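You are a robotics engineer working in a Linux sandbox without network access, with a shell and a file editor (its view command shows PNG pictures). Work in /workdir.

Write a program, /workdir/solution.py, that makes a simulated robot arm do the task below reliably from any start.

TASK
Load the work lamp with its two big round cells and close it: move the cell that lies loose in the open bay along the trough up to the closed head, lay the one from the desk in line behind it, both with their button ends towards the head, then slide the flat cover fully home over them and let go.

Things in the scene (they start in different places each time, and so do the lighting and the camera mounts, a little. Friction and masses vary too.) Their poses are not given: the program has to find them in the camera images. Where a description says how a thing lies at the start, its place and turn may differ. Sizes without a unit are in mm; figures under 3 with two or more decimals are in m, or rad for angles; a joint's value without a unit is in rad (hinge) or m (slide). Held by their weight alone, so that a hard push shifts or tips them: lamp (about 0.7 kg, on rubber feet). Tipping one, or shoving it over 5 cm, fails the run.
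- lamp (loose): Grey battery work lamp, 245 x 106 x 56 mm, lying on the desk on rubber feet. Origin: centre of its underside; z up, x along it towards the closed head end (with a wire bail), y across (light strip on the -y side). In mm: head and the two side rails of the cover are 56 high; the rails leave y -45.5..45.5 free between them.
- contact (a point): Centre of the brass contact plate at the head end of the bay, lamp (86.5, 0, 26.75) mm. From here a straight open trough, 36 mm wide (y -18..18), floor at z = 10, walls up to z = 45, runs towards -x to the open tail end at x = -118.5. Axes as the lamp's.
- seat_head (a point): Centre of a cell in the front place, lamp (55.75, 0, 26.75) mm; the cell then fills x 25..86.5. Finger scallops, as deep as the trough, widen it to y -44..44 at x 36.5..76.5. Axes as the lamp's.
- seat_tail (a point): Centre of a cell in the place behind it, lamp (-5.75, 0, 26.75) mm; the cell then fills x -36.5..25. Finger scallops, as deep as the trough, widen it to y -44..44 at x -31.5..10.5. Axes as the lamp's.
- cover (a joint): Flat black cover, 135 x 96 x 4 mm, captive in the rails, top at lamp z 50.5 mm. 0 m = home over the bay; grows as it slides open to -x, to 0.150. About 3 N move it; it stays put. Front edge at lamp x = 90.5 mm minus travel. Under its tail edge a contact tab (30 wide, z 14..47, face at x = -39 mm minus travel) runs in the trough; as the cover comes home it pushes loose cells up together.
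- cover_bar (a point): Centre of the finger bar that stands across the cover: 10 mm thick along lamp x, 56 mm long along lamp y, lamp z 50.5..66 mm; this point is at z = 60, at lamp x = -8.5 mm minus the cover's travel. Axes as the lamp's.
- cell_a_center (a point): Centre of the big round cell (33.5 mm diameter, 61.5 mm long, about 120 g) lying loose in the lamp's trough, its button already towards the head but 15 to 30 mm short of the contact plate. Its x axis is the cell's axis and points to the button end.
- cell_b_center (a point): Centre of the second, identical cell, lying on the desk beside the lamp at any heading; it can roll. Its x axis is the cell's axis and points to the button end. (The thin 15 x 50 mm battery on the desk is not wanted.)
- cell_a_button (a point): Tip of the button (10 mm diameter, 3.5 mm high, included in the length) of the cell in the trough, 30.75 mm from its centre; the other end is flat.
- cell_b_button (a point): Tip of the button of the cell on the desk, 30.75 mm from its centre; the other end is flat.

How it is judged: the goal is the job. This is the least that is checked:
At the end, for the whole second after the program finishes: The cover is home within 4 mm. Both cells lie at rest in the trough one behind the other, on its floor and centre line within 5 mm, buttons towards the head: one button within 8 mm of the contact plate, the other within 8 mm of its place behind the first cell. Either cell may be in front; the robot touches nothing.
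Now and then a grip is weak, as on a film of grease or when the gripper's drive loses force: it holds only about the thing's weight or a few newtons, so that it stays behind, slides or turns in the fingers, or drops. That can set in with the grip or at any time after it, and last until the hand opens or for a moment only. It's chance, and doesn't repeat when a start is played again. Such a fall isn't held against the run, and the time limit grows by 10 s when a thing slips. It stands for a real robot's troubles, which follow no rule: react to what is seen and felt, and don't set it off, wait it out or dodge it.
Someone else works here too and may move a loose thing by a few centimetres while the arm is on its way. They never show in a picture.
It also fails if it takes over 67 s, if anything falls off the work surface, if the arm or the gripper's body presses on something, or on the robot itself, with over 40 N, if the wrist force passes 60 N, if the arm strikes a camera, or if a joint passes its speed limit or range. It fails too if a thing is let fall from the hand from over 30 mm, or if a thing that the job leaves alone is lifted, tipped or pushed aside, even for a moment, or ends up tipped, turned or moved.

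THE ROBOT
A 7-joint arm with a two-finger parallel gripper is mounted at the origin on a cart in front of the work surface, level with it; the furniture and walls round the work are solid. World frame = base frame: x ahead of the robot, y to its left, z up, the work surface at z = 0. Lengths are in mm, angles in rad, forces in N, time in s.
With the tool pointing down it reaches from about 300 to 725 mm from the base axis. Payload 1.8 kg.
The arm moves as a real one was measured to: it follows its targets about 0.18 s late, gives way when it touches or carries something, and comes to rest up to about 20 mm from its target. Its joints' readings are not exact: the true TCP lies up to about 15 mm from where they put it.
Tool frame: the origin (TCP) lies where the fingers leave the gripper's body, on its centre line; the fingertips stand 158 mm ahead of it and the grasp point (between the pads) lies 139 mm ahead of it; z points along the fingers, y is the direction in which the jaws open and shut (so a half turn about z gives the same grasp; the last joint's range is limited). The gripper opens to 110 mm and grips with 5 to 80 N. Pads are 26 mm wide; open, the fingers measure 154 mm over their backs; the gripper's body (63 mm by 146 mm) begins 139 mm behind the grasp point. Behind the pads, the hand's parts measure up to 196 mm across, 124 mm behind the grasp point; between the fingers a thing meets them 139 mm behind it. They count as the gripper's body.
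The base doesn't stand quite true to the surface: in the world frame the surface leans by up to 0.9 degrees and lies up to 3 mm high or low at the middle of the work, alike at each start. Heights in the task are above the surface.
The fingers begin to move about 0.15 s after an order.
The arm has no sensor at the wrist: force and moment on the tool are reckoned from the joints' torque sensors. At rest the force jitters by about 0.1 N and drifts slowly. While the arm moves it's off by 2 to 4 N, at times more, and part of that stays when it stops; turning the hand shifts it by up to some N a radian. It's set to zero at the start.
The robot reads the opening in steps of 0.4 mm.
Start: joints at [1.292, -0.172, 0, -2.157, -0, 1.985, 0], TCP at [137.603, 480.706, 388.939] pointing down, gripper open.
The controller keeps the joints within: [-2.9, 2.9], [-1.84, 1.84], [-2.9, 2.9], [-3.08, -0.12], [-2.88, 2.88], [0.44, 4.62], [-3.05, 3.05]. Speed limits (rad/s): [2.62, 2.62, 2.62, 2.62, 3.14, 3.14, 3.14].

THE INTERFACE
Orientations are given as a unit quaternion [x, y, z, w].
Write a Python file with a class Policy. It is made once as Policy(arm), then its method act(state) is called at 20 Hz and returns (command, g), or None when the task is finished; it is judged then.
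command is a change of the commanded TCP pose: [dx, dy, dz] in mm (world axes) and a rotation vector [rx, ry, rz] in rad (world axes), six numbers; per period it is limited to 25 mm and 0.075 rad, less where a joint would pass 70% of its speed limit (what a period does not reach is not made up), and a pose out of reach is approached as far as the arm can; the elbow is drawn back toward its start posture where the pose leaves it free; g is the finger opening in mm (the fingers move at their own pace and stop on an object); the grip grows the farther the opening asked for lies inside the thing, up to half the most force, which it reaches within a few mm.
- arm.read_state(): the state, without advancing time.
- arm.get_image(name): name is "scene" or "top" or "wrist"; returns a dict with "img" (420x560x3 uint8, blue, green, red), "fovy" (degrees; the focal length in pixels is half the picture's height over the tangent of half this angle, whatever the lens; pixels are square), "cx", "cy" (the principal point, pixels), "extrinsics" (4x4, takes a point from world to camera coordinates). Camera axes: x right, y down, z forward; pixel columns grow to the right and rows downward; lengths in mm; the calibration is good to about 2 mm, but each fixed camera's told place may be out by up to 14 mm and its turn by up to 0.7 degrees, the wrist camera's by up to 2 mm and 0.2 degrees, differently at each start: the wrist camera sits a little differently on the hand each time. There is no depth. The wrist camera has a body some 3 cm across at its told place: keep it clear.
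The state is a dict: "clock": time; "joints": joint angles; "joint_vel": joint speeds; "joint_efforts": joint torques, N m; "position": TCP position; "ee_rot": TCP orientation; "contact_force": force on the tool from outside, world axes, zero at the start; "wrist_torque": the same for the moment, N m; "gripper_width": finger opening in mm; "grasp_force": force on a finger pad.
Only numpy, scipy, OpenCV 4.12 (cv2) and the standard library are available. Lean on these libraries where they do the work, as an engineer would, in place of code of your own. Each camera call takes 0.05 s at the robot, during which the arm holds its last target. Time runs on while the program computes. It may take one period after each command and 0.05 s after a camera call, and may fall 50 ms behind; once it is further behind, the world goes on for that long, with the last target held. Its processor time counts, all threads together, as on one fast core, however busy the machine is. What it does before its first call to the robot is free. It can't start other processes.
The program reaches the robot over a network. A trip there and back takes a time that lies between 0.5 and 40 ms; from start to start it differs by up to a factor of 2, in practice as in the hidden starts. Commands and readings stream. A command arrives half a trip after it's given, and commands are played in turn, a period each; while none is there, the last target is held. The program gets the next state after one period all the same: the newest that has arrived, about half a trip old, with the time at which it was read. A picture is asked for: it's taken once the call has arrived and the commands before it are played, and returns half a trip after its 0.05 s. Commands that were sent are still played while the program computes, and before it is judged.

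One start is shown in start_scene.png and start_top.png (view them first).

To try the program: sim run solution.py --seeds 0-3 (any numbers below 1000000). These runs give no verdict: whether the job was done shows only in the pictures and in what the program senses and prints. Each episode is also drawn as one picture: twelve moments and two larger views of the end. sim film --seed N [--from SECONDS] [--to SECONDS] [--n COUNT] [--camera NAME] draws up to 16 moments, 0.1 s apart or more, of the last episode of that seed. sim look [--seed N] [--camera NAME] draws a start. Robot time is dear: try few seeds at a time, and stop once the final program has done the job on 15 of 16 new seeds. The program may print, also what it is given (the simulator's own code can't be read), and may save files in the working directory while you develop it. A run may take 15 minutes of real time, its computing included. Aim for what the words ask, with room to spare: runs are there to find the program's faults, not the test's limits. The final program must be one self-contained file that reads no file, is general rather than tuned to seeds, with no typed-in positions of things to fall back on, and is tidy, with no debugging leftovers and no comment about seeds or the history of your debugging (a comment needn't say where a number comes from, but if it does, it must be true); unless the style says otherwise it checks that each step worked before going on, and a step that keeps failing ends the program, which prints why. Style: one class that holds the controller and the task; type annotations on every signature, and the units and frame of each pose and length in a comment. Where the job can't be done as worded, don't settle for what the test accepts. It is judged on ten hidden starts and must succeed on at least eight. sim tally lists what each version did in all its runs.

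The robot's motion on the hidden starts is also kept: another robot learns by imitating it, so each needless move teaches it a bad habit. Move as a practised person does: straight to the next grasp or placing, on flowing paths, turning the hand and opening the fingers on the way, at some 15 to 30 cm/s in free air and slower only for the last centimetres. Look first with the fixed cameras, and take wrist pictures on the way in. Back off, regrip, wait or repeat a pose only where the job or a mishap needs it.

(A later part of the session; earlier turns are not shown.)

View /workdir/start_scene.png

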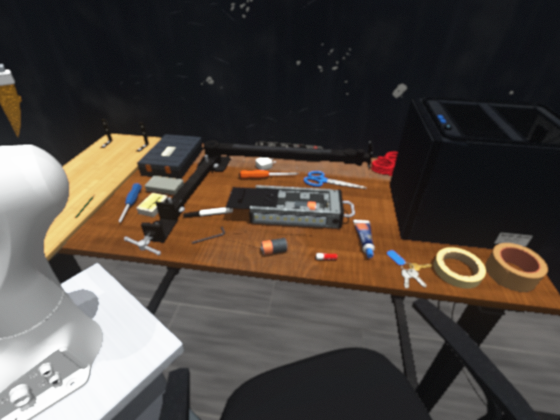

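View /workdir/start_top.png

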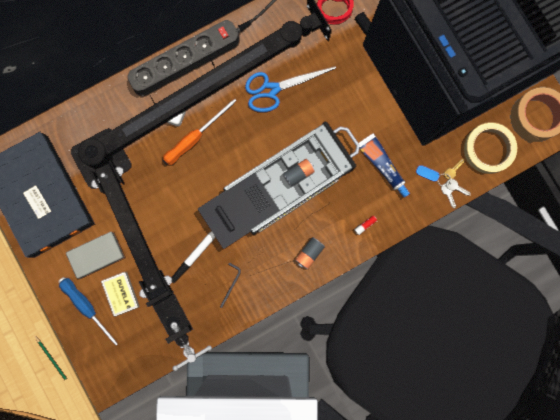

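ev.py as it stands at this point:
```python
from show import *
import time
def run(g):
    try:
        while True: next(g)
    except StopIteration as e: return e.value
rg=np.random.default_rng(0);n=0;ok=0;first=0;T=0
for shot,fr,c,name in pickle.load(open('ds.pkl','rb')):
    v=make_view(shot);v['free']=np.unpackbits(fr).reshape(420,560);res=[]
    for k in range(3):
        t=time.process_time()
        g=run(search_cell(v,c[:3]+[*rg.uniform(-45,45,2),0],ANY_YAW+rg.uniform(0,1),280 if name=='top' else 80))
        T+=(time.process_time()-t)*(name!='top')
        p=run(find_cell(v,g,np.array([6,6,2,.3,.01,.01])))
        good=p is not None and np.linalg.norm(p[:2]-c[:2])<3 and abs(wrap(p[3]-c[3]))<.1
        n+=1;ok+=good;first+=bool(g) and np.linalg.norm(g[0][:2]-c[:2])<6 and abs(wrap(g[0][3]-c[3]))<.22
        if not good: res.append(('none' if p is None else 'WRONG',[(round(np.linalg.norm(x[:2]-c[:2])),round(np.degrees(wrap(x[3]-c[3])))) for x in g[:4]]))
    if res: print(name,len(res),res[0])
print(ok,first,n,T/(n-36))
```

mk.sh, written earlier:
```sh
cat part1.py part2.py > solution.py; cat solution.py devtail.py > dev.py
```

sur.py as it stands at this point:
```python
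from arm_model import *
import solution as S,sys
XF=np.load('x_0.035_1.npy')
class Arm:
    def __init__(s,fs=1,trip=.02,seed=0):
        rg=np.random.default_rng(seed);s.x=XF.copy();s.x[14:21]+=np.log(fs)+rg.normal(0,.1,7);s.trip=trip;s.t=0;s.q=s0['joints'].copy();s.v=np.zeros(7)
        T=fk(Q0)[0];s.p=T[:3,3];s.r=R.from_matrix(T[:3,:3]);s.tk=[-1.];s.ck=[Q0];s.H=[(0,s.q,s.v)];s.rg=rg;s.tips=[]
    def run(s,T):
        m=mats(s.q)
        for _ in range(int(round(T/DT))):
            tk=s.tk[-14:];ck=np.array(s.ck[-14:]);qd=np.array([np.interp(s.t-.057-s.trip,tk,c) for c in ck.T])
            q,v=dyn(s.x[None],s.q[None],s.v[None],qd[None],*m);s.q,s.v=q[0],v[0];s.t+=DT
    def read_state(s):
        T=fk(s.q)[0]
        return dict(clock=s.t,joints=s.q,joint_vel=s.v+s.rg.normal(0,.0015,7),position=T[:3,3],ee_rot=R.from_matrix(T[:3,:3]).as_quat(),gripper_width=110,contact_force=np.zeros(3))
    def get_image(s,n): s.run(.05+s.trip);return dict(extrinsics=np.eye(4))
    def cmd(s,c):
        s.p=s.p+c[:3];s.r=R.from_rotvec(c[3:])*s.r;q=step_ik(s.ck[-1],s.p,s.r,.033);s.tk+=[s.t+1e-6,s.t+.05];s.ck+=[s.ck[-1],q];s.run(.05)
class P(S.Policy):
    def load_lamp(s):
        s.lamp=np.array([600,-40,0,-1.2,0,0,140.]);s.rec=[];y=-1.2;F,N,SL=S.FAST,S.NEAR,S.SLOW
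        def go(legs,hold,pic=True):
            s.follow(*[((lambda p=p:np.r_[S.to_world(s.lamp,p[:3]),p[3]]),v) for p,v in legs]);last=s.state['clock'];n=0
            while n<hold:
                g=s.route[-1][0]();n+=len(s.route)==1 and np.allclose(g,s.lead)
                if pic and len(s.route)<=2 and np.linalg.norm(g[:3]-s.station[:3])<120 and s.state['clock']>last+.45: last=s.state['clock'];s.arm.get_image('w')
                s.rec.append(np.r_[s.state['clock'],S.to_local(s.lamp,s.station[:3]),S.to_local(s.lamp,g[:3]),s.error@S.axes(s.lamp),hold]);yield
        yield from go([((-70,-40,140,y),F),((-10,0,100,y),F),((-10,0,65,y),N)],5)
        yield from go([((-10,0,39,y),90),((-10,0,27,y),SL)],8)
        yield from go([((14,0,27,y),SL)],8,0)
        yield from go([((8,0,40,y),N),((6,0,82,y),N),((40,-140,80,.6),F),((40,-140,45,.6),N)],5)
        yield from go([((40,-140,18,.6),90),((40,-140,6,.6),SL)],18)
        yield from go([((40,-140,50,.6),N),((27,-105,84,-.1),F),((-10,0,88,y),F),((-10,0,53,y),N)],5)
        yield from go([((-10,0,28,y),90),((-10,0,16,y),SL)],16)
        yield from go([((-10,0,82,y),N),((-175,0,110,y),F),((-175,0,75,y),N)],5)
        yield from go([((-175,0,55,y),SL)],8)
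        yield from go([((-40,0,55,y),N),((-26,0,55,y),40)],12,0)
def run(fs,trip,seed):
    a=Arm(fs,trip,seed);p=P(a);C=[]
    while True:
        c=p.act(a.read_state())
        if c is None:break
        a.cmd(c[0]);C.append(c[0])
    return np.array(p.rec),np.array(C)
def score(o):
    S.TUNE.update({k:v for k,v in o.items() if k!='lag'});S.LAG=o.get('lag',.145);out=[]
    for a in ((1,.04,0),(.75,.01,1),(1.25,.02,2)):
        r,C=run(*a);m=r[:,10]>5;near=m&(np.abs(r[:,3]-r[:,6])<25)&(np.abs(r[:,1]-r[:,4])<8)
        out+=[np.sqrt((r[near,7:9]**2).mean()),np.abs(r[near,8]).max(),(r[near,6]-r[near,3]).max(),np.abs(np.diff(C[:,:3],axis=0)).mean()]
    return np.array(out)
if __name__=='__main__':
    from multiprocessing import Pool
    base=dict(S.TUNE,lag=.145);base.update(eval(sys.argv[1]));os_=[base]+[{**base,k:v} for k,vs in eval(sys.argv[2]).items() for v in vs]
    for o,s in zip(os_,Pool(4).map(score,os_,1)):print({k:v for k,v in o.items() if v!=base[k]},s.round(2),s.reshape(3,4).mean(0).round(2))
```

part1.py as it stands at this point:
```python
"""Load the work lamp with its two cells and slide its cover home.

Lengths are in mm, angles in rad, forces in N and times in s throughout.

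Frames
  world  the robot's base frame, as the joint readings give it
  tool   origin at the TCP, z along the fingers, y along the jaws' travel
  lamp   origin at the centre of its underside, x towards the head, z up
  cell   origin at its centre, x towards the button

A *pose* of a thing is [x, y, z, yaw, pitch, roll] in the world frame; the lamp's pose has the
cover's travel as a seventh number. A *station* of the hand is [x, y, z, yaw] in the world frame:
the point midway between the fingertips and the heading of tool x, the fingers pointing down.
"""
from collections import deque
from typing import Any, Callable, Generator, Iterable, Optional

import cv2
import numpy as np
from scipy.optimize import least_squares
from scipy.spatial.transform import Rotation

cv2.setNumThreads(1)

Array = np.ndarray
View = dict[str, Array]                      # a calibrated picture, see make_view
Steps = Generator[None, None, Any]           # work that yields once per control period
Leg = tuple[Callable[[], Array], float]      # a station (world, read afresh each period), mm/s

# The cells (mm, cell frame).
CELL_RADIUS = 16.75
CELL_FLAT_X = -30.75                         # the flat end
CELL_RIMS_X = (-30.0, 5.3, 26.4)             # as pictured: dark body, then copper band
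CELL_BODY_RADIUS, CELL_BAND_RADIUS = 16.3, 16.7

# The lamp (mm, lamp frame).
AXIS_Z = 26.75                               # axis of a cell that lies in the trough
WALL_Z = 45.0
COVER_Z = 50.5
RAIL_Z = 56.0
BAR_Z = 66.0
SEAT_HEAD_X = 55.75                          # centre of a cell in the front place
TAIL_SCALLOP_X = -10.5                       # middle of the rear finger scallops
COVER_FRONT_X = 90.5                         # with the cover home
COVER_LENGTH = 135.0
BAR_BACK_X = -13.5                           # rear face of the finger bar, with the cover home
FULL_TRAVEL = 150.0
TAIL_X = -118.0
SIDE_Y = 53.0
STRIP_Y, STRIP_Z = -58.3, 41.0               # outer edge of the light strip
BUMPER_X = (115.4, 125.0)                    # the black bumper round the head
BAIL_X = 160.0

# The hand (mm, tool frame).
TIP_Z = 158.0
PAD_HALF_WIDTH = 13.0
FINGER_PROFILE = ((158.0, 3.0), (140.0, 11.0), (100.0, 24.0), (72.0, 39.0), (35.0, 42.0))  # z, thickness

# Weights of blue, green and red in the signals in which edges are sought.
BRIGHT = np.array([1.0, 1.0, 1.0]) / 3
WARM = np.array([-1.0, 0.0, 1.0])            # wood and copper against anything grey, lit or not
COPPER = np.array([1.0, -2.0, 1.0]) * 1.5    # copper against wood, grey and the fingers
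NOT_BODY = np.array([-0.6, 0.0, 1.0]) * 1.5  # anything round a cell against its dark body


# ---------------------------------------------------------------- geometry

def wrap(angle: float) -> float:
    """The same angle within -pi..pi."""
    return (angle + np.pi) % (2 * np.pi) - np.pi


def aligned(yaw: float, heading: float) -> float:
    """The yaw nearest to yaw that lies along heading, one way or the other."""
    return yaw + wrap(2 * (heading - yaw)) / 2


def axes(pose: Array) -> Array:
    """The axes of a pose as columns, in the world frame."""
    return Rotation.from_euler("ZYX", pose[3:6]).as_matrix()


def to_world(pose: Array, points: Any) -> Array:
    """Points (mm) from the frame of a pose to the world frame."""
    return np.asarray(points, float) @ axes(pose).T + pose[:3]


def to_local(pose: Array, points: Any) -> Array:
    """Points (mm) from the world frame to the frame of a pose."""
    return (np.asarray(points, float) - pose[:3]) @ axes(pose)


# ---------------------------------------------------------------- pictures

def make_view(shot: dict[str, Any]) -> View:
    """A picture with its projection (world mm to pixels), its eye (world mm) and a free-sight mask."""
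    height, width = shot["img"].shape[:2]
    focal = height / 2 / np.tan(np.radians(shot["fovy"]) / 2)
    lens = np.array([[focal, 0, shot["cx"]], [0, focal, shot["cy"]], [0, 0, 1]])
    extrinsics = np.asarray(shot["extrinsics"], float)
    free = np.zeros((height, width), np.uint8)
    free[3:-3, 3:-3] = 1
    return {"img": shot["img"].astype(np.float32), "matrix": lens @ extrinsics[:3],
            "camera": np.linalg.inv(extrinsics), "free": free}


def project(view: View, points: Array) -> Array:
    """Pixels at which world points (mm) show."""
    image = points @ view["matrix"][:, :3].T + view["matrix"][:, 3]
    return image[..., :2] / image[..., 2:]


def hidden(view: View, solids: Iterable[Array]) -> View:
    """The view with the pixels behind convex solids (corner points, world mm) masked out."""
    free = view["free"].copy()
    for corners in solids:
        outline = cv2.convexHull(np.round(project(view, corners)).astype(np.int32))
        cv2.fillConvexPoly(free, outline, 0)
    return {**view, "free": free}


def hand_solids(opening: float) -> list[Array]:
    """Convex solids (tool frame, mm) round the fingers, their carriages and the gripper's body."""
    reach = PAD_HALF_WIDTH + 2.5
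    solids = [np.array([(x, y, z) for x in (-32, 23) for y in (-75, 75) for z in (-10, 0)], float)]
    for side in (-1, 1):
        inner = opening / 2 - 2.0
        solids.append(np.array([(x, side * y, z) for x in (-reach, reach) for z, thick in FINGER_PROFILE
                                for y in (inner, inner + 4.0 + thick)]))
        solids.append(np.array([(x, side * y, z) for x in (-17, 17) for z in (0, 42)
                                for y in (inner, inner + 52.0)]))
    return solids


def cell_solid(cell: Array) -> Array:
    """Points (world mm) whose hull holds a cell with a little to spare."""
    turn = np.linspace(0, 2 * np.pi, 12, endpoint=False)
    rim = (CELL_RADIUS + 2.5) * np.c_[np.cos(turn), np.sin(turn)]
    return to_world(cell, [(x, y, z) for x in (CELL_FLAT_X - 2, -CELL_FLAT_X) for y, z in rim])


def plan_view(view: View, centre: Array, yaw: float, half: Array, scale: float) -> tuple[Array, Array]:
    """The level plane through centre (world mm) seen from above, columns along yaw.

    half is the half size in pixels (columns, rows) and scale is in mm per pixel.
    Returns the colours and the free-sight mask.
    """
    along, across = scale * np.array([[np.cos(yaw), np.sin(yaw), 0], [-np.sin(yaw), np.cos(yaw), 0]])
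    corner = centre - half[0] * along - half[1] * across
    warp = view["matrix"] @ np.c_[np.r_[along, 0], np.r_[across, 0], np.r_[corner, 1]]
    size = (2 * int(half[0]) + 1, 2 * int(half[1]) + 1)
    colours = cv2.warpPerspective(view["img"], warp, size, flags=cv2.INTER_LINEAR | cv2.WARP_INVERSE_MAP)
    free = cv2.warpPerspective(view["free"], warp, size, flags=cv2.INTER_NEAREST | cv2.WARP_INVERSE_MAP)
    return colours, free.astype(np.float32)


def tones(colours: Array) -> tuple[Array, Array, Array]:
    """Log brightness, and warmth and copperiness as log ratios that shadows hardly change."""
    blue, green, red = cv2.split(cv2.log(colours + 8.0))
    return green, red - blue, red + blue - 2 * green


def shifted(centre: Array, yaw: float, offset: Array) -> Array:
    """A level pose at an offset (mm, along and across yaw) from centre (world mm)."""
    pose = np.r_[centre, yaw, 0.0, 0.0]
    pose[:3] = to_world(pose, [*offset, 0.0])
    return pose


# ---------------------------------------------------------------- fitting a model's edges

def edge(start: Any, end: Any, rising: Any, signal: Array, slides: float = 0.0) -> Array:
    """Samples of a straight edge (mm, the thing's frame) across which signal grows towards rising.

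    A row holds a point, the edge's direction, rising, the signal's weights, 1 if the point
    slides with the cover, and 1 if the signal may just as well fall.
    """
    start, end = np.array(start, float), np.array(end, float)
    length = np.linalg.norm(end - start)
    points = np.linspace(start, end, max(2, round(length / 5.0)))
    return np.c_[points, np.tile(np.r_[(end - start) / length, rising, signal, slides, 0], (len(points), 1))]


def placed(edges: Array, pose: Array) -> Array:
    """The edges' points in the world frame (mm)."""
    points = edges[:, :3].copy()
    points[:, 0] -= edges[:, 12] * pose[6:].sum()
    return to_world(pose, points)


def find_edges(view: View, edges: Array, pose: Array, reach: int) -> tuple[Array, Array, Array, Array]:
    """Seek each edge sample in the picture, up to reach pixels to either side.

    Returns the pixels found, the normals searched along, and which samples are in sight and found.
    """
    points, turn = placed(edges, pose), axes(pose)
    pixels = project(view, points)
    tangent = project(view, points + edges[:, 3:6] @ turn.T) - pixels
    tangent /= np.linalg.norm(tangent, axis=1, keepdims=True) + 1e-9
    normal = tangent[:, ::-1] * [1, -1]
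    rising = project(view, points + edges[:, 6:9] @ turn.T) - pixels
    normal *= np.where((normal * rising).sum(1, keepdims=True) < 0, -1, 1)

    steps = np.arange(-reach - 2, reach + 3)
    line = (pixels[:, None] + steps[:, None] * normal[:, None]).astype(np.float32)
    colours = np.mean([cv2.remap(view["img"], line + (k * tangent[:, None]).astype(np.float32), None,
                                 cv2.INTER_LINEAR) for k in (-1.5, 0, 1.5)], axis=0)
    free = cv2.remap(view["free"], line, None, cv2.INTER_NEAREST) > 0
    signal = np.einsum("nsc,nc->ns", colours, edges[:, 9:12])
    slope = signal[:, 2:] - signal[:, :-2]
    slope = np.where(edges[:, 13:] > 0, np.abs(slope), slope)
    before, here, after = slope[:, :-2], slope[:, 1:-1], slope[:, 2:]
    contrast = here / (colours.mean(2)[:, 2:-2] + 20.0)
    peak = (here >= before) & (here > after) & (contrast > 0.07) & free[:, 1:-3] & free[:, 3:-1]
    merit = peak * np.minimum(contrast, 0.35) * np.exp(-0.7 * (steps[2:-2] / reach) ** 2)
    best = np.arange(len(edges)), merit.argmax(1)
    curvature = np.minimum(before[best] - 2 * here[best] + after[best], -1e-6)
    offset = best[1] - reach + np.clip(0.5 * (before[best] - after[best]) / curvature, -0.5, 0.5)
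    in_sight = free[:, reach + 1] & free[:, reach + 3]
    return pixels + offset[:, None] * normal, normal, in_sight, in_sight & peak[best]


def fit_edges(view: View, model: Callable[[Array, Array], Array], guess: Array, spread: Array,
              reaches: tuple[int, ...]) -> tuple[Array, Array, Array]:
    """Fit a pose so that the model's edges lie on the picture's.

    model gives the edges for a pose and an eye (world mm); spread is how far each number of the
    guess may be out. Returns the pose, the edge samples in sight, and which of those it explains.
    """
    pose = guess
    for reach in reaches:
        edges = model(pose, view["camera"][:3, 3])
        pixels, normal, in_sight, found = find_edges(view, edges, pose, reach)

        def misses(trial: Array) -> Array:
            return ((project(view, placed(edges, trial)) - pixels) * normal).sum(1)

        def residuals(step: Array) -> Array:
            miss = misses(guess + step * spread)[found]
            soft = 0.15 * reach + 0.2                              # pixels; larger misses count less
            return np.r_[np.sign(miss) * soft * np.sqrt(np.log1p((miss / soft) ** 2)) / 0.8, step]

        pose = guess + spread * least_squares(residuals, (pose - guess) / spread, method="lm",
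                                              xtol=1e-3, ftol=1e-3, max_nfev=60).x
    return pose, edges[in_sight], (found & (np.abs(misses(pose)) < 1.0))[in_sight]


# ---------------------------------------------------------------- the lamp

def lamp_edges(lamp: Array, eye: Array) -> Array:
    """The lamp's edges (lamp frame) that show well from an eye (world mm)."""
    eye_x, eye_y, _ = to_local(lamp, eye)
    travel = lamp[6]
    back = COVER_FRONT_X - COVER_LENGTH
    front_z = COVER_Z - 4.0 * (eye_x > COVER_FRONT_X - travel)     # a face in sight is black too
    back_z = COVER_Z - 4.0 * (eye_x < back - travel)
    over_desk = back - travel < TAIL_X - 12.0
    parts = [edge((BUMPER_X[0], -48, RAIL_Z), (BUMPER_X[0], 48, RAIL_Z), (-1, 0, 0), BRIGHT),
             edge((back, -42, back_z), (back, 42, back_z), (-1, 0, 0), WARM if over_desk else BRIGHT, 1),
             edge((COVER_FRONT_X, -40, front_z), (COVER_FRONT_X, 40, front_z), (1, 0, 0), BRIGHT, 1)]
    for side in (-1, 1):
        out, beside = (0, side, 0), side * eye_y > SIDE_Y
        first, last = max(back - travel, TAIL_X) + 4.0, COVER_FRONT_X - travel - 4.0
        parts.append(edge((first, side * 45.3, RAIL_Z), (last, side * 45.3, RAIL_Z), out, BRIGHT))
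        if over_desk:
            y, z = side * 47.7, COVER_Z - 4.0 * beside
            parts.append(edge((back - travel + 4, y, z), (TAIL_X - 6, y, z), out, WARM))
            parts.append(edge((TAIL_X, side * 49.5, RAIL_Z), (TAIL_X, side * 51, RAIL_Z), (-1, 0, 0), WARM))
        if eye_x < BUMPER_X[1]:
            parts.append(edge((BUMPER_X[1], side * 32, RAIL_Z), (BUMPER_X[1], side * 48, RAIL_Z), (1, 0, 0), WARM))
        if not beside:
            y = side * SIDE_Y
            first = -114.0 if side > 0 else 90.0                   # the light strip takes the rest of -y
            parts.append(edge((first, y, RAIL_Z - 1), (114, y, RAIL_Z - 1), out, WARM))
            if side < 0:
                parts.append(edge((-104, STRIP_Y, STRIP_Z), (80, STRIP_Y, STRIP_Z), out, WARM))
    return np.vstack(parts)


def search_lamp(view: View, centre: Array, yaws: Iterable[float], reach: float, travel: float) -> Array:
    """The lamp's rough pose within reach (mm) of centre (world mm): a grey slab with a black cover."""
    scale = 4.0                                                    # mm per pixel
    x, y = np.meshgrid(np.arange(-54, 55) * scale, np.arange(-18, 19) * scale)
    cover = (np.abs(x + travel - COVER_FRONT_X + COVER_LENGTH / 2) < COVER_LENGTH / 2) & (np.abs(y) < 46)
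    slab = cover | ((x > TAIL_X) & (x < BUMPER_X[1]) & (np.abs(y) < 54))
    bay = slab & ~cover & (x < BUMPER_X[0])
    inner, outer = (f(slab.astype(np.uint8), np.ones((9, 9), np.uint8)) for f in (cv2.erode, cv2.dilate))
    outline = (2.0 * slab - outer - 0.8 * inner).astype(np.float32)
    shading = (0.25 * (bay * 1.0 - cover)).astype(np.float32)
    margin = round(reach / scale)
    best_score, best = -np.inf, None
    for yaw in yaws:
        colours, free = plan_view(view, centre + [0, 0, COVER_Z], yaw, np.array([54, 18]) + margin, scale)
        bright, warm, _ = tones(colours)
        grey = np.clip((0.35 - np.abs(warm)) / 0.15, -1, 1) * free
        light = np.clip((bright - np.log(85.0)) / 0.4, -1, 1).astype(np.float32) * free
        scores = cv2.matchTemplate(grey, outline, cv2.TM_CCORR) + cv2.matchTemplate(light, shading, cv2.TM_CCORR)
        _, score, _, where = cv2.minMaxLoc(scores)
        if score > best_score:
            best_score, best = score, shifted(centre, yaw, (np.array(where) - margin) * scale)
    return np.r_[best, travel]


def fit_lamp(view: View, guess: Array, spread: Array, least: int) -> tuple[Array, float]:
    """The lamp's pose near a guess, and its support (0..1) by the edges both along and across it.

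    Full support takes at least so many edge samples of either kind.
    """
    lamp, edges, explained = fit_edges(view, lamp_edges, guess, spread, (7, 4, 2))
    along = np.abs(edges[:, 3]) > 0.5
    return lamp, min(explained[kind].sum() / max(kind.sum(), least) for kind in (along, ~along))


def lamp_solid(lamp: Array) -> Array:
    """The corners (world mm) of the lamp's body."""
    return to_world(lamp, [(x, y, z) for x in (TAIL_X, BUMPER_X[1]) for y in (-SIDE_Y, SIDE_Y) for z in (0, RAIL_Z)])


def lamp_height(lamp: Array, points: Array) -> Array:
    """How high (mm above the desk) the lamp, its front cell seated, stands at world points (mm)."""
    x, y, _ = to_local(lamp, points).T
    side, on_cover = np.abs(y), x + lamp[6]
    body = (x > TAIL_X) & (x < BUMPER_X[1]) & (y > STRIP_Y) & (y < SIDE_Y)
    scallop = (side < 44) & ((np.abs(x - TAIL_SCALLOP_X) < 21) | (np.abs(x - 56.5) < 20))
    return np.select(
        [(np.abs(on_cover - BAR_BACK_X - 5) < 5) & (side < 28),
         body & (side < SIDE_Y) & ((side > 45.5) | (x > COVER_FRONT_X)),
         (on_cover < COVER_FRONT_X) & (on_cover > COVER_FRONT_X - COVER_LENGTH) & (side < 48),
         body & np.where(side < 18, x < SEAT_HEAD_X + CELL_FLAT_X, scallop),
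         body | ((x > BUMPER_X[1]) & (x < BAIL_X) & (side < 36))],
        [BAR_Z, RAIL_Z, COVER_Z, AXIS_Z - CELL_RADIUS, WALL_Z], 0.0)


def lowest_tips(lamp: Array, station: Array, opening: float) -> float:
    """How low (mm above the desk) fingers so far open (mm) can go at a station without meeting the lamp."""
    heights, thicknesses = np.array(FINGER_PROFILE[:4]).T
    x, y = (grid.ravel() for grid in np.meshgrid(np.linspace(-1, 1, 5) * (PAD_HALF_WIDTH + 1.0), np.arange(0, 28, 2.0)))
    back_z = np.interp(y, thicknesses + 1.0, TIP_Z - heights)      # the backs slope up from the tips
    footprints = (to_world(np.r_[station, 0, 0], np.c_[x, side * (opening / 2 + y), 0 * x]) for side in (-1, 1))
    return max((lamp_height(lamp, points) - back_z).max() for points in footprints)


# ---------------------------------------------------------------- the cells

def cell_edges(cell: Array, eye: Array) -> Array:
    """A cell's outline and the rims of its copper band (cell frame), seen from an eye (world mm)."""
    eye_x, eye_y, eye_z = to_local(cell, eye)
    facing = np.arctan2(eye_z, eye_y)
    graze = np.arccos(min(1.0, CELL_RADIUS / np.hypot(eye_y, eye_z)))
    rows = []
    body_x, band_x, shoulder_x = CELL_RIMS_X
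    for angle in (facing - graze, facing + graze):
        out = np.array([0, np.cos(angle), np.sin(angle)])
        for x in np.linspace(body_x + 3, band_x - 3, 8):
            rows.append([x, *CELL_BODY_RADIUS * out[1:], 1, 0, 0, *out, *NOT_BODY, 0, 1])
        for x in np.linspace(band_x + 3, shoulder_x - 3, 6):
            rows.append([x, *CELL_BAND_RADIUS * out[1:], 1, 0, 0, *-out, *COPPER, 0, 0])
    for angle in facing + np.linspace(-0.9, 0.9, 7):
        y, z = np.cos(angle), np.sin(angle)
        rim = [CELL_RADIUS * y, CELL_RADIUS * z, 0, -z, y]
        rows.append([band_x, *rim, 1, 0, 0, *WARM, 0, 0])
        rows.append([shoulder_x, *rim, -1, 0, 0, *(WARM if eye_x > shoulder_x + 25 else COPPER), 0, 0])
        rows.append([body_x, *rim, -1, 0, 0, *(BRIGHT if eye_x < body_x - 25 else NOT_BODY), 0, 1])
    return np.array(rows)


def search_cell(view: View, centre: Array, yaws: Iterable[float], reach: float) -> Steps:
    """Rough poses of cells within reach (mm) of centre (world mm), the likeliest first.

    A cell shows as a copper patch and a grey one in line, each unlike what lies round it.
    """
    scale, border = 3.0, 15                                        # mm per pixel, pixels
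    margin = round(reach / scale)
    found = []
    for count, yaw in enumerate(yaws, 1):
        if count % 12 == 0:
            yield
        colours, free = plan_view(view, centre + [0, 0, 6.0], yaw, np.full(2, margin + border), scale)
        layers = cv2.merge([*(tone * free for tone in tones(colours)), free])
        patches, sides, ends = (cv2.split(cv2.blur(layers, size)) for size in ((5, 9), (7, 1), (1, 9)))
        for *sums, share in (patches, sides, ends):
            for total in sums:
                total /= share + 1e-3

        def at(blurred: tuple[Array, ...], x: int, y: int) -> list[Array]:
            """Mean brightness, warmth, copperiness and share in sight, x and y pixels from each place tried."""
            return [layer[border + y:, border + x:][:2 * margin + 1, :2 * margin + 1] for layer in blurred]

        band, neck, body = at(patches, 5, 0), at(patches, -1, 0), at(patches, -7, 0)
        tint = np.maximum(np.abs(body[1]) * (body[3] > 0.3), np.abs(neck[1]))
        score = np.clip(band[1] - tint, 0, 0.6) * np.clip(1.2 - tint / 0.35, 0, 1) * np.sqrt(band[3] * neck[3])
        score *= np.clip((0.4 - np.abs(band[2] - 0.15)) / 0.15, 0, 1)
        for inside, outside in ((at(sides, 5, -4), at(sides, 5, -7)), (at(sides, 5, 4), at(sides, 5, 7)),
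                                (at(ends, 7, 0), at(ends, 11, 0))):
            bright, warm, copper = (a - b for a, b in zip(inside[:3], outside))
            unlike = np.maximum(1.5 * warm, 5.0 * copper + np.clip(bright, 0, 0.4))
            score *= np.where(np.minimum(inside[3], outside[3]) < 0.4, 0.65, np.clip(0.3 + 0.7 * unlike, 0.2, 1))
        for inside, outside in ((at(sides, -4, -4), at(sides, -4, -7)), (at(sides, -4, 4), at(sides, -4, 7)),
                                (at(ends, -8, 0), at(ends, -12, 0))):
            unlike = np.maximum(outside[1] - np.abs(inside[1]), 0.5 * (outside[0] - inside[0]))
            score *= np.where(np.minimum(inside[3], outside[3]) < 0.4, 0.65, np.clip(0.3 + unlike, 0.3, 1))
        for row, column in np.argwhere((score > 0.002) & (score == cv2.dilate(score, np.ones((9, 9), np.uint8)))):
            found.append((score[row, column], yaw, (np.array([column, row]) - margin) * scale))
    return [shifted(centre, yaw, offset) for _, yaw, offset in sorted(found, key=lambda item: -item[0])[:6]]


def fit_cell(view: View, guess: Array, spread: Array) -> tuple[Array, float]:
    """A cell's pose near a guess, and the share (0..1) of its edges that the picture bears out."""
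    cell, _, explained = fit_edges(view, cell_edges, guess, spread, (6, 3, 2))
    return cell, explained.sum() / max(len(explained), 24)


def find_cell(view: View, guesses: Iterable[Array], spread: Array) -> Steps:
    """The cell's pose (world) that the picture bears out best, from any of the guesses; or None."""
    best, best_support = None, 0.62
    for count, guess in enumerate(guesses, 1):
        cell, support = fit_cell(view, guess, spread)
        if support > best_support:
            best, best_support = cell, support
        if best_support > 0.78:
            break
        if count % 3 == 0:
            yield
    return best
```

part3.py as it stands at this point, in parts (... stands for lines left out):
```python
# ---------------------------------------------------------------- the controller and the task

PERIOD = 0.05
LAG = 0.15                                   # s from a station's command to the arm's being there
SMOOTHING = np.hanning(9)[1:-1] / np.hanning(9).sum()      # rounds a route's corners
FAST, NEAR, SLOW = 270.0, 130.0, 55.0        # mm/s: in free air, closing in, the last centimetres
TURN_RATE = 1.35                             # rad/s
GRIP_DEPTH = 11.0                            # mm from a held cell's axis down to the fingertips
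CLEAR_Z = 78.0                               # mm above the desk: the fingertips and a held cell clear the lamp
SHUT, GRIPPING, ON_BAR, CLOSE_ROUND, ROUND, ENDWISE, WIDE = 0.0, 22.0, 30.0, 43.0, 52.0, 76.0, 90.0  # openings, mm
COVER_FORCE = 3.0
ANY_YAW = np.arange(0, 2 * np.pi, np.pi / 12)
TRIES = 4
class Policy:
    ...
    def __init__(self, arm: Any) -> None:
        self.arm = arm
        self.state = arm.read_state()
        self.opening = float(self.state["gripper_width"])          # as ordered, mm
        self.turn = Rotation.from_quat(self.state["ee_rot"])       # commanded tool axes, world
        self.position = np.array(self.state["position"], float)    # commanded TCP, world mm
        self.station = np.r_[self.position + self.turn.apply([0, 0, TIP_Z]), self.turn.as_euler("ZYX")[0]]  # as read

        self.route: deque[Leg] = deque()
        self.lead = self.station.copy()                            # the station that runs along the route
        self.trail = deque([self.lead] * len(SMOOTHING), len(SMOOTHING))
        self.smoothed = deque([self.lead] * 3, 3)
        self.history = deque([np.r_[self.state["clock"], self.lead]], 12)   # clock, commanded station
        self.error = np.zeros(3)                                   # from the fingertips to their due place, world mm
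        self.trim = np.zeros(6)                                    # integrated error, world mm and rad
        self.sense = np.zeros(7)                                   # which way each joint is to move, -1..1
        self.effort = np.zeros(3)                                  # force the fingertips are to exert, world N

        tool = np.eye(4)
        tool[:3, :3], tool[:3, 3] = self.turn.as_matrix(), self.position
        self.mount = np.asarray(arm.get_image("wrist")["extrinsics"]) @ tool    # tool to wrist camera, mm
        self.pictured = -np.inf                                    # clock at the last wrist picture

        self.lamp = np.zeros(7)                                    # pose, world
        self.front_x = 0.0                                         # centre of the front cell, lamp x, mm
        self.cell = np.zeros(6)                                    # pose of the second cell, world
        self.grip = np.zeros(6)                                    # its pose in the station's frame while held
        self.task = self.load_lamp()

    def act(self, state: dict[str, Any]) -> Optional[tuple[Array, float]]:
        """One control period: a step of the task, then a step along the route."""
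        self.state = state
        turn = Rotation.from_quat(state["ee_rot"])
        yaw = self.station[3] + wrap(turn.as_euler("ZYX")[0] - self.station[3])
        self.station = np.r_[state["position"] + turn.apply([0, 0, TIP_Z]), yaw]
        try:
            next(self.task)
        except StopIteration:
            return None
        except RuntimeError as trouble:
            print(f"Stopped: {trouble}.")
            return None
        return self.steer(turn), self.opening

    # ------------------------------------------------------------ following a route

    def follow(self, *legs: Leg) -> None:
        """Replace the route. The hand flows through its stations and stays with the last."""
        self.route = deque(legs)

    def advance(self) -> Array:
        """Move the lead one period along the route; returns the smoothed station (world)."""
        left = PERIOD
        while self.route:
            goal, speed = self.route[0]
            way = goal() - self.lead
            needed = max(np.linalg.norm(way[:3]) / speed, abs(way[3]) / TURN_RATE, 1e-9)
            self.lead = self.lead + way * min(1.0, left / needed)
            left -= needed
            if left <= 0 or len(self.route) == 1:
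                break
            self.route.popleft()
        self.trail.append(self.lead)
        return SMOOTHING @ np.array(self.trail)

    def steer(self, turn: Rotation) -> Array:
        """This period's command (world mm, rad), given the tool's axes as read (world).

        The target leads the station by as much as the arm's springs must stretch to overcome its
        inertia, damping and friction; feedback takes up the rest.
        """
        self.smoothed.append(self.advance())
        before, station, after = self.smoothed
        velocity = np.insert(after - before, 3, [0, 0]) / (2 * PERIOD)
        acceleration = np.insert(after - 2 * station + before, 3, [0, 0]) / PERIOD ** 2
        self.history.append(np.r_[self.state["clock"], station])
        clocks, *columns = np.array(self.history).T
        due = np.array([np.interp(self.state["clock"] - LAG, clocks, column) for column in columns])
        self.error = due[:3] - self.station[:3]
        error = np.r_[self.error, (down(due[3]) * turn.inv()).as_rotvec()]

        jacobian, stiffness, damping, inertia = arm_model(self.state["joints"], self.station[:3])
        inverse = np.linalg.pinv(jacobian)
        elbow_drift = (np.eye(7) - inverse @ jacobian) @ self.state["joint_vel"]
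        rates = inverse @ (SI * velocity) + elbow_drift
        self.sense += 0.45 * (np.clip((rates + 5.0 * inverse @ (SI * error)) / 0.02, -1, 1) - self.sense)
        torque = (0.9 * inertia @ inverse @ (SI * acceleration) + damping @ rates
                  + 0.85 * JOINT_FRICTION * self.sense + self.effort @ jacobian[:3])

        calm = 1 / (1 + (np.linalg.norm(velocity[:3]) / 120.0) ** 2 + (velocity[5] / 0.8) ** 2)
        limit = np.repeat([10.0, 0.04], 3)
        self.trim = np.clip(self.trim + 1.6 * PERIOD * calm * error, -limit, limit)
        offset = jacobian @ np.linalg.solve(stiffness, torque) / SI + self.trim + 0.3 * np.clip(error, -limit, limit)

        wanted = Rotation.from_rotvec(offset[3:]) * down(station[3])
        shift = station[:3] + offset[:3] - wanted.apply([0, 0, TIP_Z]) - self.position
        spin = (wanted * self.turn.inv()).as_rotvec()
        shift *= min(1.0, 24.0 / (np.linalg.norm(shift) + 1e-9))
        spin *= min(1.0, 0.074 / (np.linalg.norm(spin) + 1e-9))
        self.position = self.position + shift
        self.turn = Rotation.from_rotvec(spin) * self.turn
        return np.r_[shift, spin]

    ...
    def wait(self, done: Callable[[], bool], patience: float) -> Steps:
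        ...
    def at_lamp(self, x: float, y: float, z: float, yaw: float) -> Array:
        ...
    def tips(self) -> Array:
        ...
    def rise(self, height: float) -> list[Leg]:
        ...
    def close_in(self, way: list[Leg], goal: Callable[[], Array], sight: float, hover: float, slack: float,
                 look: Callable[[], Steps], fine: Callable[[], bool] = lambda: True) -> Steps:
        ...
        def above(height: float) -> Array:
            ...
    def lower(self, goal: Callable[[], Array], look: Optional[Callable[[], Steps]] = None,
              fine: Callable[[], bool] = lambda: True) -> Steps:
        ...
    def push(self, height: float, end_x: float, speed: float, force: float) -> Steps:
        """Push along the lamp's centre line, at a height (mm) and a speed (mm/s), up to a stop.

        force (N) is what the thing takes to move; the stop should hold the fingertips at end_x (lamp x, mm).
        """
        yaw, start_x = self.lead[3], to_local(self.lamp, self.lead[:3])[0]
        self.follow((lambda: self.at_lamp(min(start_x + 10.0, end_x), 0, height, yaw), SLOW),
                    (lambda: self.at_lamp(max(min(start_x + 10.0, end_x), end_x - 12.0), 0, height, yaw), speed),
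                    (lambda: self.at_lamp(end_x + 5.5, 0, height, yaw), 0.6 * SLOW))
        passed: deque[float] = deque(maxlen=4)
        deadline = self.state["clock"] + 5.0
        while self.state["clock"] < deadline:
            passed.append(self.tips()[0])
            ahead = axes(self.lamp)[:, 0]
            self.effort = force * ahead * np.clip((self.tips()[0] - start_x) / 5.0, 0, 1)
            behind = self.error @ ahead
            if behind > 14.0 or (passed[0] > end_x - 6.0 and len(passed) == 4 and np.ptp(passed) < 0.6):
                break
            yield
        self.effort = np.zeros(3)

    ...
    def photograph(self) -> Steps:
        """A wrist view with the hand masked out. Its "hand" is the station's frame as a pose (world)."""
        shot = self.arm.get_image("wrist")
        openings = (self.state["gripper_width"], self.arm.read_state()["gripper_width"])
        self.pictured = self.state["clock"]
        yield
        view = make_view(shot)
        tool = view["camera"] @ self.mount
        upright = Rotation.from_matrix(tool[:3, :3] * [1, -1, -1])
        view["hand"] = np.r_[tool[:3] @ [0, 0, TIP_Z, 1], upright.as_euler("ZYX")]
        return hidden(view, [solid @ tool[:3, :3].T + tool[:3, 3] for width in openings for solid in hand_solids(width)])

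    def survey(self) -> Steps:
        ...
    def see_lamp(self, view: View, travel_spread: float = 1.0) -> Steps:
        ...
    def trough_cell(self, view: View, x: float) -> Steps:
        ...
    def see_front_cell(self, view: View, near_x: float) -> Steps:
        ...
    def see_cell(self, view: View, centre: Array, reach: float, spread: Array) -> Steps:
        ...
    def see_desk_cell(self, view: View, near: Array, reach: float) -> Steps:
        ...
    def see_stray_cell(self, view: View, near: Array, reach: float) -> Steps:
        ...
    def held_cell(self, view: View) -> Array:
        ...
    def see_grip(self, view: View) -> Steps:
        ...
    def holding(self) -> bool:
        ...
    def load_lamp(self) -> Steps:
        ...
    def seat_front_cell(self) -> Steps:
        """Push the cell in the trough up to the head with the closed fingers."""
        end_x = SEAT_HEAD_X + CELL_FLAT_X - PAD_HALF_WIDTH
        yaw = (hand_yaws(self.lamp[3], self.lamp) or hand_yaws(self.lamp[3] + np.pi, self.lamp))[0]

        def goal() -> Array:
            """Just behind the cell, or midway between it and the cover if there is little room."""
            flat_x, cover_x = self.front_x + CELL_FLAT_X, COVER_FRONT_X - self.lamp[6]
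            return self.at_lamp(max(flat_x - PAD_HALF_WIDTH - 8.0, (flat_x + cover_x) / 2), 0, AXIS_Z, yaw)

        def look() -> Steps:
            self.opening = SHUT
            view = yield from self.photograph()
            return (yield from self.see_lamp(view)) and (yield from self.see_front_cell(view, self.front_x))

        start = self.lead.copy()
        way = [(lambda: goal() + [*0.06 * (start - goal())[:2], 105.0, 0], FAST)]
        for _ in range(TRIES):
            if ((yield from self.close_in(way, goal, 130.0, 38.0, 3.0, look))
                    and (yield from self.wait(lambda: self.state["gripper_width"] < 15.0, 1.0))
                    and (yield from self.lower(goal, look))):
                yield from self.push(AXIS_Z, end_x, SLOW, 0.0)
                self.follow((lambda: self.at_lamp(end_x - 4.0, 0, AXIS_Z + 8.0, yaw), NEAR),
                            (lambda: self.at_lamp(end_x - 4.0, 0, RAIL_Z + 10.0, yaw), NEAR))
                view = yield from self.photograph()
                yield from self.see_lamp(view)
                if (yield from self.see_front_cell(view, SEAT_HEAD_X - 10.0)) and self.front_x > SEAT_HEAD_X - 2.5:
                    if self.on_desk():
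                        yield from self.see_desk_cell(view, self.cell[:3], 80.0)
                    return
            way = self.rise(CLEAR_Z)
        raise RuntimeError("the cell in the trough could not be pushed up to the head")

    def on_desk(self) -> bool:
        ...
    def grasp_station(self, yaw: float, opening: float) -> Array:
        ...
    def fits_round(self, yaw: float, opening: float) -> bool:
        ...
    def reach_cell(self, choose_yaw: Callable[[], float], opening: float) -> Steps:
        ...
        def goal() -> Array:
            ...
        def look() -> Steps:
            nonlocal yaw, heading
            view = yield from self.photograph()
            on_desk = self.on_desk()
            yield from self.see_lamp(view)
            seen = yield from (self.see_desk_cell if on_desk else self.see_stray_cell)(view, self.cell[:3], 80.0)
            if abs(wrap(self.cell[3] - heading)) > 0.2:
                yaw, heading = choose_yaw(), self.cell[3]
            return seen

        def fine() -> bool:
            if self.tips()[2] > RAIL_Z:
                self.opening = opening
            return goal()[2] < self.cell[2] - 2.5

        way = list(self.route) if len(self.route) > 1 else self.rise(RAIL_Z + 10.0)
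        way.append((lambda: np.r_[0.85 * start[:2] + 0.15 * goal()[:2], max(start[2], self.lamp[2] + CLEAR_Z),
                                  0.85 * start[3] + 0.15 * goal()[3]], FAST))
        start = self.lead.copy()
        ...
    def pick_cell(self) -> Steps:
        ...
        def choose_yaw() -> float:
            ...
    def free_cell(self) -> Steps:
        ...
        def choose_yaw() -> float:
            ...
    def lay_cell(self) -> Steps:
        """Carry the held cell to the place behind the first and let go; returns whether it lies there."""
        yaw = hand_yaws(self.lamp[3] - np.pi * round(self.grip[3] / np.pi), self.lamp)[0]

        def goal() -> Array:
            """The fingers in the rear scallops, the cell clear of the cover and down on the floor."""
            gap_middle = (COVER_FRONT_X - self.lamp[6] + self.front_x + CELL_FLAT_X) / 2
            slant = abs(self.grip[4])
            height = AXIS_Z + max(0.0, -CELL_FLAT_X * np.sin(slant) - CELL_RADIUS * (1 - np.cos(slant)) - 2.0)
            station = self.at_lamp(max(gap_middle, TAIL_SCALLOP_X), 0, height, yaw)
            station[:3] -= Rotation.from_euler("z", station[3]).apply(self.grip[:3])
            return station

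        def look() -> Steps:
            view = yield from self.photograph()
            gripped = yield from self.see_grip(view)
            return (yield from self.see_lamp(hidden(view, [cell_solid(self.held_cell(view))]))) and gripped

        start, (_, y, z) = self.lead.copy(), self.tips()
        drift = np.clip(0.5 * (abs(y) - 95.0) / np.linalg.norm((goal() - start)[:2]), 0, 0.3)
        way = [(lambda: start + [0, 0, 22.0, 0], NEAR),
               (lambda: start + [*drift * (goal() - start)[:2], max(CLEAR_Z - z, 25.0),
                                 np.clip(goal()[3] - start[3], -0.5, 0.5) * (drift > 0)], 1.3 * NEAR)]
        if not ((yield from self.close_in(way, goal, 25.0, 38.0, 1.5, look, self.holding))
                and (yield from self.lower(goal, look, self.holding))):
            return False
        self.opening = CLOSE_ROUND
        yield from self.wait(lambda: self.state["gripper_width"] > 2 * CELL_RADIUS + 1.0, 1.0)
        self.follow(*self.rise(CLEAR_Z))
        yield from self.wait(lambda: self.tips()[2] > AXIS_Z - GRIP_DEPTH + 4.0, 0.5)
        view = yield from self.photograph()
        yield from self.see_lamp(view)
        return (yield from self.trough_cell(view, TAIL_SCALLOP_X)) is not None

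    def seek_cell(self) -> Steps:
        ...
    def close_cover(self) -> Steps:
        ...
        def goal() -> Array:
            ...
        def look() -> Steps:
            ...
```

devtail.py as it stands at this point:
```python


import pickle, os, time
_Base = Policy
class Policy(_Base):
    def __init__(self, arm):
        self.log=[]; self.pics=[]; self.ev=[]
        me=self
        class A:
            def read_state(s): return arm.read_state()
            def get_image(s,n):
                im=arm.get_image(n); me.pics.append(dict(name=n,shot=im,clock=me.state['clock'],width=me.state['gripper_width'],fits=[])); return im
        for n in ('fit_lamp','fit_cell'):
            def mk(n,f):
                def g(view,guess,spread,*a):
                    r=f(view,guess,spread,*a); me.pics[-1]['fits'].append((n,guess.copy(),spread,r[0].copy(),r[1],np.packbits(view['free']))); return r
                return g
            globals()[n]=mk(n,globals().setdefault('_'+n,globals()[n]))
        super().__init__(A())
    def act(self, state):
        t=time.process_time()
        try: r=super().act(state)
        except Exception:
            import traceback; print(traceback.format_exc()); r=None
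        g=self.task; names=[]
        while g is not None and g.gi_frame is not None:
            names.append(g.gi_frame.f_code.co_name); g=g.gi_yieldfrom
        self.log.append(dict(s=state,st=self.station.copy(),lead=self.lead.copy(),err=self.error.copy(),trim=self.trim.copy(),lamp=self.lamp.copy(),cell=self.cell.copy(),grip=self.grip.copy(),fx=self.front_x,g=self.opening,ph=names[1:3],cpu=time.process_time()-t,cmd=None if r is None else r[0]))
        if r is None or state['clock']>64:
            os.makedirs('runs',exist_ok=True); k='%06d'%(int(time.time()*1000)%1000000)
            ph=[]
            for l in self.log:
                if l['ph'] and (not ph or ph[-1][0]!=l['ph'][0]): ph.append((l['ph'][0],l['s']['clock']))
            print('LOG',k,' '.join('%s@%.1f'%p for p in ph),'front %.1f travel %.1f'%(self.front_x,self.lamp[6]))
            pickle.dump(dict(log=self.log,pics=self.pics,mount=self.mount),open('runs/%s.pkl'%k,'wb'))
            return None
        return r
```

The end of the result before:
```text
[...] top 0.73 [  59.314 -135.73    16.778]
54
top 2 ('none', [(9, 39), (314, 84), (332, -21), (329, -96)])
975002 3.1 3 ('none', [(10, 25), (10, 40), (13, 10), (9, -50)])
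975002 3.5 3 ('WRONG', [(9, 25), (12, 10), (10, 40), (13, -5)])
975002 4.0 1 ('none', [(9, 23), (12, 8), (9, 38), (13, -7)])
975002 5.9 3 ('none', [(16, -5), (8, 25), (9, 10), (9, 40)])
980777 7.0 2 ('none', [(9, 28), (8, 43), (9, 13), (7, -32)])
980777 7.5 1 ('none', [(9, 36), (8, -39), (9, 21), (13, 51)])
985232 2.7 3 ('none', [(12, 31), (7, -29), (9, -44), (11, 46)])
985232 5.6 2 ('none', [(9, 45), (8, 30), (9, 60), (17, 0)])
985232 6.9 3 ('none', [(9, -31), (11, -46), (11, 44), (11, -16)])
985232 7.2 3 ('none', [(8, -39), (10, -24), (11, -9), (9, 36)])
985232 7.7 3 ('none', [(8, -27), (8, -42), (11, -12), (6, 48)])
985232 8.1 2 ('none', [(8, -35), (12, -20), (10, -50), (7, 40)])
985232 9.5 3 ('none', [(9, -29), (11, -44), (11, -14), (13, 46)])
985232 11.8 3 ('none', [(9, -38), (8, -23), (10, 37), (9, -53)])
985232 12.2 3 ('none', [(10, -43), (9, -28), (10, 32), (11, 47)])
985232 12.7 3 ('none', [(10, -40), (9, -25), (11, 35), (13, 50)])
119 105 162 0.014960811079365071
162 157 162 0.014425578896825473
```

```bash
cd /workdir; cat > ed.py <<'E'
class Ed:
    def __init__(s,f): s.f=f; s.s=open(f).read()
    def rep(s,a,b):
        assert s.s.count(a)==1,(s.s.count(a),a); s.s=s.s.replace(a,b); open(s.f,'w').write(s.s)
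    def between(s,a,b,new):
        i=s.s.index(a);j=s.s.index(b,i); s.s=s.s[:i]+new+s.s[j:]; open(s.f,'w').write(s.s)
E
sed -i "s/if k!='lag'})/if 0})/; s/S.TUNE.update(.*);S.LAG/S.LAG/; s/dict(S.TUNE,lag=.145)/dict(lag=.15)/" sur.py
python3 - <<'E'
s=open('/workdir/sur.py').read()
s=s.replace("s.arm.get_image('w')","s.arm.get_image('w');hasattr(s,'read') and s.read(s.arm.read_state())")
s=s.replace("np.abs(np.diff(C[:,:3],axis=0)).mean()]","np.sqrt((np.gradient(np.gradient(r[:,1:4],r[:,0],axis=0),r[:,0],axis=0)**2).mean())/100,r[-1,0]]").replace("reshape(3,4)","reshape(3,5)")
s=s.replace("s.state['clock'],S.to_local","s.state['clock'],S.to_local")
open('/workdir/sur.py','w').write(s)
E
OPENBLAS_NUM_THREADS=1 python3 sur.py "{}" "{}"
python3 - <<'E'
from ed import Ed
e=Ed('part1.py')
e.between("    cell, _, explained = fit_edges(view, cell_edges","\n\ndef find_cell",'''    cell, _, explained = fit_edges(view, cell_edges, guess, spread, (6, 3, 2))
    facing = to_local(cell, view["camera"][:3, 3]) * [0, 1, 1]
    facing *= CELL_RADIUS / np.linalg.norm(facing)
    ridge = project(view, to_world(cell, np.outer([-20, -12, -4, 11, 16, 21], [1, 0, 0]) + facing))
    warm = tones(cv2.remap(view["img"], ridge[None].astype(np.float32), None, cv2.INTER_LINEAR))[1][0]
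    copper_end_first = warm[3:].max() > warm[:3].min() + 0.25
    return cell, copper_end_first * explained.sum() / max(len(explained), 24)
''')
e.rep('''    parts = [edge((BUMPER_X[0], -48, RAIL_Z), (BUMPER_X[0], 48, RAIL_Z), (-1, 0, 0), BRIGHT),
             edge((back, -42, back_z), (back, 42, back_z), (-1, 0, 0), WARM if over_desk else BRIGHT, 1),
             edge((COVER_FRONT_X, -40, front_z), (COVER_FRONT_X, 40, front_z), (1, 0, 0), BRIGHT, 1)]
''','''    parts = [edge((BUMPER_X[0], -48, RAIL_Z), (BUMPER_X[0], 48, RAIL_Z), (-1, 0, 0), BRIGHT),
             edge((back, -42, back_z), (back, 42, back_z), (-1, 0, 0), WARM if over_desk else BRIGHT, 1)]
    if travel > 12.0:                                              # nearer home it is lost in the head's shade
        parts.append(edge((COVER_FRONT_X, -40, front_z), (COVER_FRONT_X, 40, front_z), (1, 0, 0), BRIGHT, 1))
''')
e=Ed('part3.py')
e.between("        self.trail = deque([self.lead]","        self.error = np","        self.trail = deque([np.r_[self.state[\"clock\"], self.lead]], 20)     # clock and lead\n")
e.between("        self.state = state\n","        try:","        self.read(state)\n")
e.rep("self.steer(turn), self.opening\n",'''self.steer(), self.opening

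    def read(self, state: dict[str, Any]) -> None:
        """Take in a state and work out the hand's station from it."""
        self.state = state
        turn = Rotation.from_quat(state["ee_rot"])
        yaw = self.station[3] + wrap(turn.as_euler("ZYX")[0] - self.station[3])
        self.station = np.r_[state["position"] + turn.apply([0, 0, TIP_Z]), yaw]
''')
e.between("    def advance(","        while self.route",'''    def advance(self) -> None:
        """Move the lead along the route for the time that has passed."""
        left = np.clip(self.state["clock"] - self.trail[-1][0], 0.0, 3 * PERIOD)
''')
e.between("        self.trail.append(self.lead)","        velocity = np.insert",'''        self.trail.append(np.r_[self.state["clock"], self.lead])

    def smoothed(self, ago: float) -> Array:
        """The lead (world station) as it was so long ago (s), with the route's corners rounded."""
        clocks, *columns = np.array(self.trail).T
        moments = self.state["clock"] - ago - PERIOD * np.arange(len(SMOOTHING))
        return np.array([SMOOTHING @ np.interp(moments, clocks, column) for column in columns])

    def steer(self) -> Array:
        """This period's command (world mm, rad).

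        The target leads the station by as much as the arm's springs must stretch to overcome its
        inertia, damping and friction; feedback takes up the rest.
        """
        self.advance()
        after, station, before, due = (self.smoothed(ago) for ago in (0.0, PERIOD, 2 * PERIOD, PERIOD + LAG))
''')
e.between("        self.history.append(","        self.error = due","")
e.rep("(down(due[3]) * turn.inv())",'(down(due[3]) * Rotation.from_quat(self.state["ee_rot"]).inv())')
e.rep('''        shot = self.arm.get_image("wrist")
        openings = (self.state["gripper_width"], self.arm.read_state()["gripper_width"])
        self.pictured = self.state["clock"]
''','''        self.pictured, opening = self.state["clock"], self.state["gripper_width"]
        shot = self.arm.get_image("wrist")
        self.read(self.arm.read_state())
        openings = (opening, self.state["gripper_width"])
''')
E
sh mk.sh; OPENBLAS_NUM_THREADS=1 python3 sur.py "{}" "dict(lag=(.135,.165))";python3 ev.py
```

```text
{} [ 0.73  2.05  0.87  1.82 18.4   0.72  1.38  0.56  1.79 17.8   0.92  3.56  0.85  1.77 18.  ] [ 0.79  2.33  0.76  1.79 18.07]
{} [ 1.26  1.59  2.51  1.81 17.86  0.86  1.28  0.76  1.82 17.39  1.21  2.89  0.92  1.78 17.53] [ 1.11  1.92  1.4   1.8  17.59]
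{'lag': 0.135} [ 1.38  1.93  3.39  1.82 17.86  0.9   1.18  1.66  1.85 17.39  1.34  3.5   2.02  1.81 17.53] [ 1.21  2.21  2.36  1.83 17.59]
{'lag': 0.165} [ 1.13  1.67  1.39  1.8  17.86  0.81  1.54  0.39  1.82 17.39  1.08  2.59  0.76  1.77 17.53] [ 1.01  1.94  0.84  1.8  17.59]
089332 8.3 3 ('none', [(18, 109), (1, 4), (19, 94), (1, 19)])
159 157 162 0.015368740793650809
```

```bash
cd /workdir; python3 - <<'E'
from ed import Ed
e=Ed('part3.py')
e.rep("LAG = 0.15 ","LAG = 0.16 ")
e.rep("end_x + 5.5","end_x + 6.5")
e.rep('''        start = self.lead.copy()
        way = [(lambda: goal() + [*0.06''','''        start, beside = self.lead.copy(), to_local(self.lamp, self.cell[:3])
        way = [(lambda: goal() + [*0.06''')
e.rep('''                    if self.on_desk():
''','''                    self.cell[:3] = to_world(self.lamp, beside)    # sheds the top camera's error
                    if self.on_desk():
''')
e.rep('''            on_desk = self.on_desk()
            yield from self.see_lamp(view)
            seen = yield from (self.see_desk_cell if on_desk else self.see_stray_cell)(view, self.cell[:3], 80.0)
''','''            if self.on_desk():
                seen = yield from self.see_desk_cell(view, self.cell[:3], 80.0)
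            else:
                yield from self.see_lamp(view)
                seen = yield from self.see_stray_cell(view, self.cell[:3], 60.0)
''')
e.rep('''        if not ((yield from self.close_in(way, goal, 25.0, 38.0, 1.5, look, self.holding))''','''        self.follow(*way)
        yield from self.see_grip((yield from self.photograph()))
        if not ((yield from self.close_in(list(self.route), goal, 25.0, 38.0, 2.5, look, self.holding))''')
e=Ed('devtail.py')
e.rep("            pickle.dump(","""            from scipy.spatial.transform import Rotation as R_
            Lg=self.log; P=np.array([to_local(l['lamp'],l['st'][:3]) for l in Lg]); ins=(P[:,2]<45)&(np.abs(P[:,1])<40)&(np.abs(P[:,0])<100)
            cv=np.array([l['ph']==['close_cover','push'] for l in Lg]); hold=[l['s']['grasp_force'] for l in Lg if l['ph'][:1]==['lay_cell'] and l['g']==22]
            if ins.any() and cv.any(): print('  |y| in lamp %.1f  min z %.1f  cover z %.1f..%.1f stall %.1f  grip %s F %.0f  flip-end %.0f pics %d cpu %.3f q7 %.2f'%(np.abs(P[ins,1]).max(),P[:,2].min(),P[cv,2].min(),P[cv,2].max(),P[cv,0].max(),self.grip[[0,1,2,4]].round(2),min(hold or [0]),np.degrees(wrap(self.lead[3]-self.lamp[3])),len(self.pics),max(l['cpu'] for l in Lg[8:]),max(abs(l['s']['joints'][6]) for l in Lg)))
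            pickle.dump(""")
E
sh mk.sh; sim run dev.py --seeds 4-9
```

```text
seed 4: ran (17.33 s, 0.07 s of it while the program computed)
  peaks (forces smoothed over 0.04 s; joint_speed as a share of its limit): {'wrist_N': 3.92, 'joint_speed': 0.37}
  printed:
    LOG 230860 survey@0.1 seat_front_cell@0.3 pick_cell@5.8 lay_cell@8.0 close_cover@10.8 front 55.8 travel -0.4
      |y| in lamp 3.0  min z 5.3  cover z 54.1..56.2 stall -22.5  grip [-1.55  0.05 11.39  0.03] F 40  flip-end 0 pics 15 cpu 0.026 q7 1.47
seed 5: ran (16.87 s, 0.07 s of it while the program computed)
  peaks (forces smoothed over 0.04 s; joint_speed as a share of its limit): {'wrist_N': 5.09, 'joint_speed': 0.31}
  printed:
    LOG 233106 survey@0.1 seat_front_cell@0.4 pick_cell@5.8 lay_cell@8.1 close_cover@11.0 front 55.8 travel -0.1
      |y| in lamp 3.8  min z 4.2  cover z 53.7..56.9 stall -25.3  grip [-2.05 -0.39 10.63  0.02] F 40  flip-end 0 pics 14 cpu 0.037 q7 1.47
seed 6: ran (18.28 s, 0.1 s of it while the program computed)
  peaks (forces smoothed over 0.04 s; joint_speed as a share of its limit): {'wrist_N': 8.44, 'joint_speed': 0.43}
  printed:
    LOG 235747 survey@0.1 seat_front_cell@0.3 pick_cell@5.4 lay_cell@7.8 close_cover@12.4 front 55.8 travel 0.8
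      |y| in lamp 1.6  min z 6.3  cover z 54.6..56.6 stall -26.6  grip [ 0.1  -0.29 11.86  0.  ] F 8  flip-end -180 pics 15 cpu 0.033 q7 1.93
seed 7: ran (17.64 s, 0.11 s of it while the program computed)
  peaks (forces smoothed over 0.04 s; joint_speed as a share of its limit): {'wrist_N': 3.85, 'joint_speed': 0.47}
  printed:
    LOG 234753 survey@0.1 seat_front_cell@0.4 pick_cell@5.7 lay_cell@8.4 close_cover@11.5 front 55.8 travel -0.4
      |y| in lamp 2.4  min z 4.9  cover z 54.5..56.2 stall -20.7  grip [-0.71  0.58  9.6   0.  ] F 7  flip-end 0 pics 14 cpu 0.029 q7 2.51
seed 8: ran (19.72 s, 0.06 s of it while the program computed)
  peaks (forces smoothed over 0.04 s; joint_speed as a share of its limit): {'wrist_N': 7.09, 'joint_speed': 0.49}
  printed:
    LOG 265448 survey@0.1 seat_front_cell@0.3 pick_cell@5.5 lay_cell@8.1 close_cover@13.3 front 55.6 travel 0.8
      |y| in lamp 2.2  min z 4.8  cover z 53.9..55.8 stall -21.5  grip [1.780e+00 8.400e-01 1.367e+01 1.000e-02] F 40  flip-end -180 pics 14 cpu 0.027 q7 2.19
seed 9: ran (18.1 s, 0.09 s of it while the program computed)
  peaks (forces smoothed over 0.04 s; joint_speed as a share of its limit): {'wrist_N': 9.69, 'joint_speed': 0.41}
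  printed:
    LOG 268461 survey@0.1 seat_front_cell@0.3 pick_cell@5.4 lay_cell@7.6 close_cover@12.2 front 55.8 travel 0.4
      |y| in lamp 1.6  min z 4.6  cover z 54.1..55.8 stall -25.5  grip [ 0.41 -0.84 13.16 -0.02] F 11  flip-end -180 pics 15 cpu 0.030 q7 2.15
seed 4 drawn, picture: /workdir/pics/film_25_4.png
seed 5 drawn, picture: /workdir/pics/film_25_5.png
seed 6 drawn, picture: /workdir/pics/film_25_6.png
seed 7 drawn, picture: /workdir/pics/film_25_7.png
seed 8 drawn, picture: /workdir/pics/film_25_8.png
seed 9 drawn, picture: /workdir/pics/film_25_9.png
6 run
```

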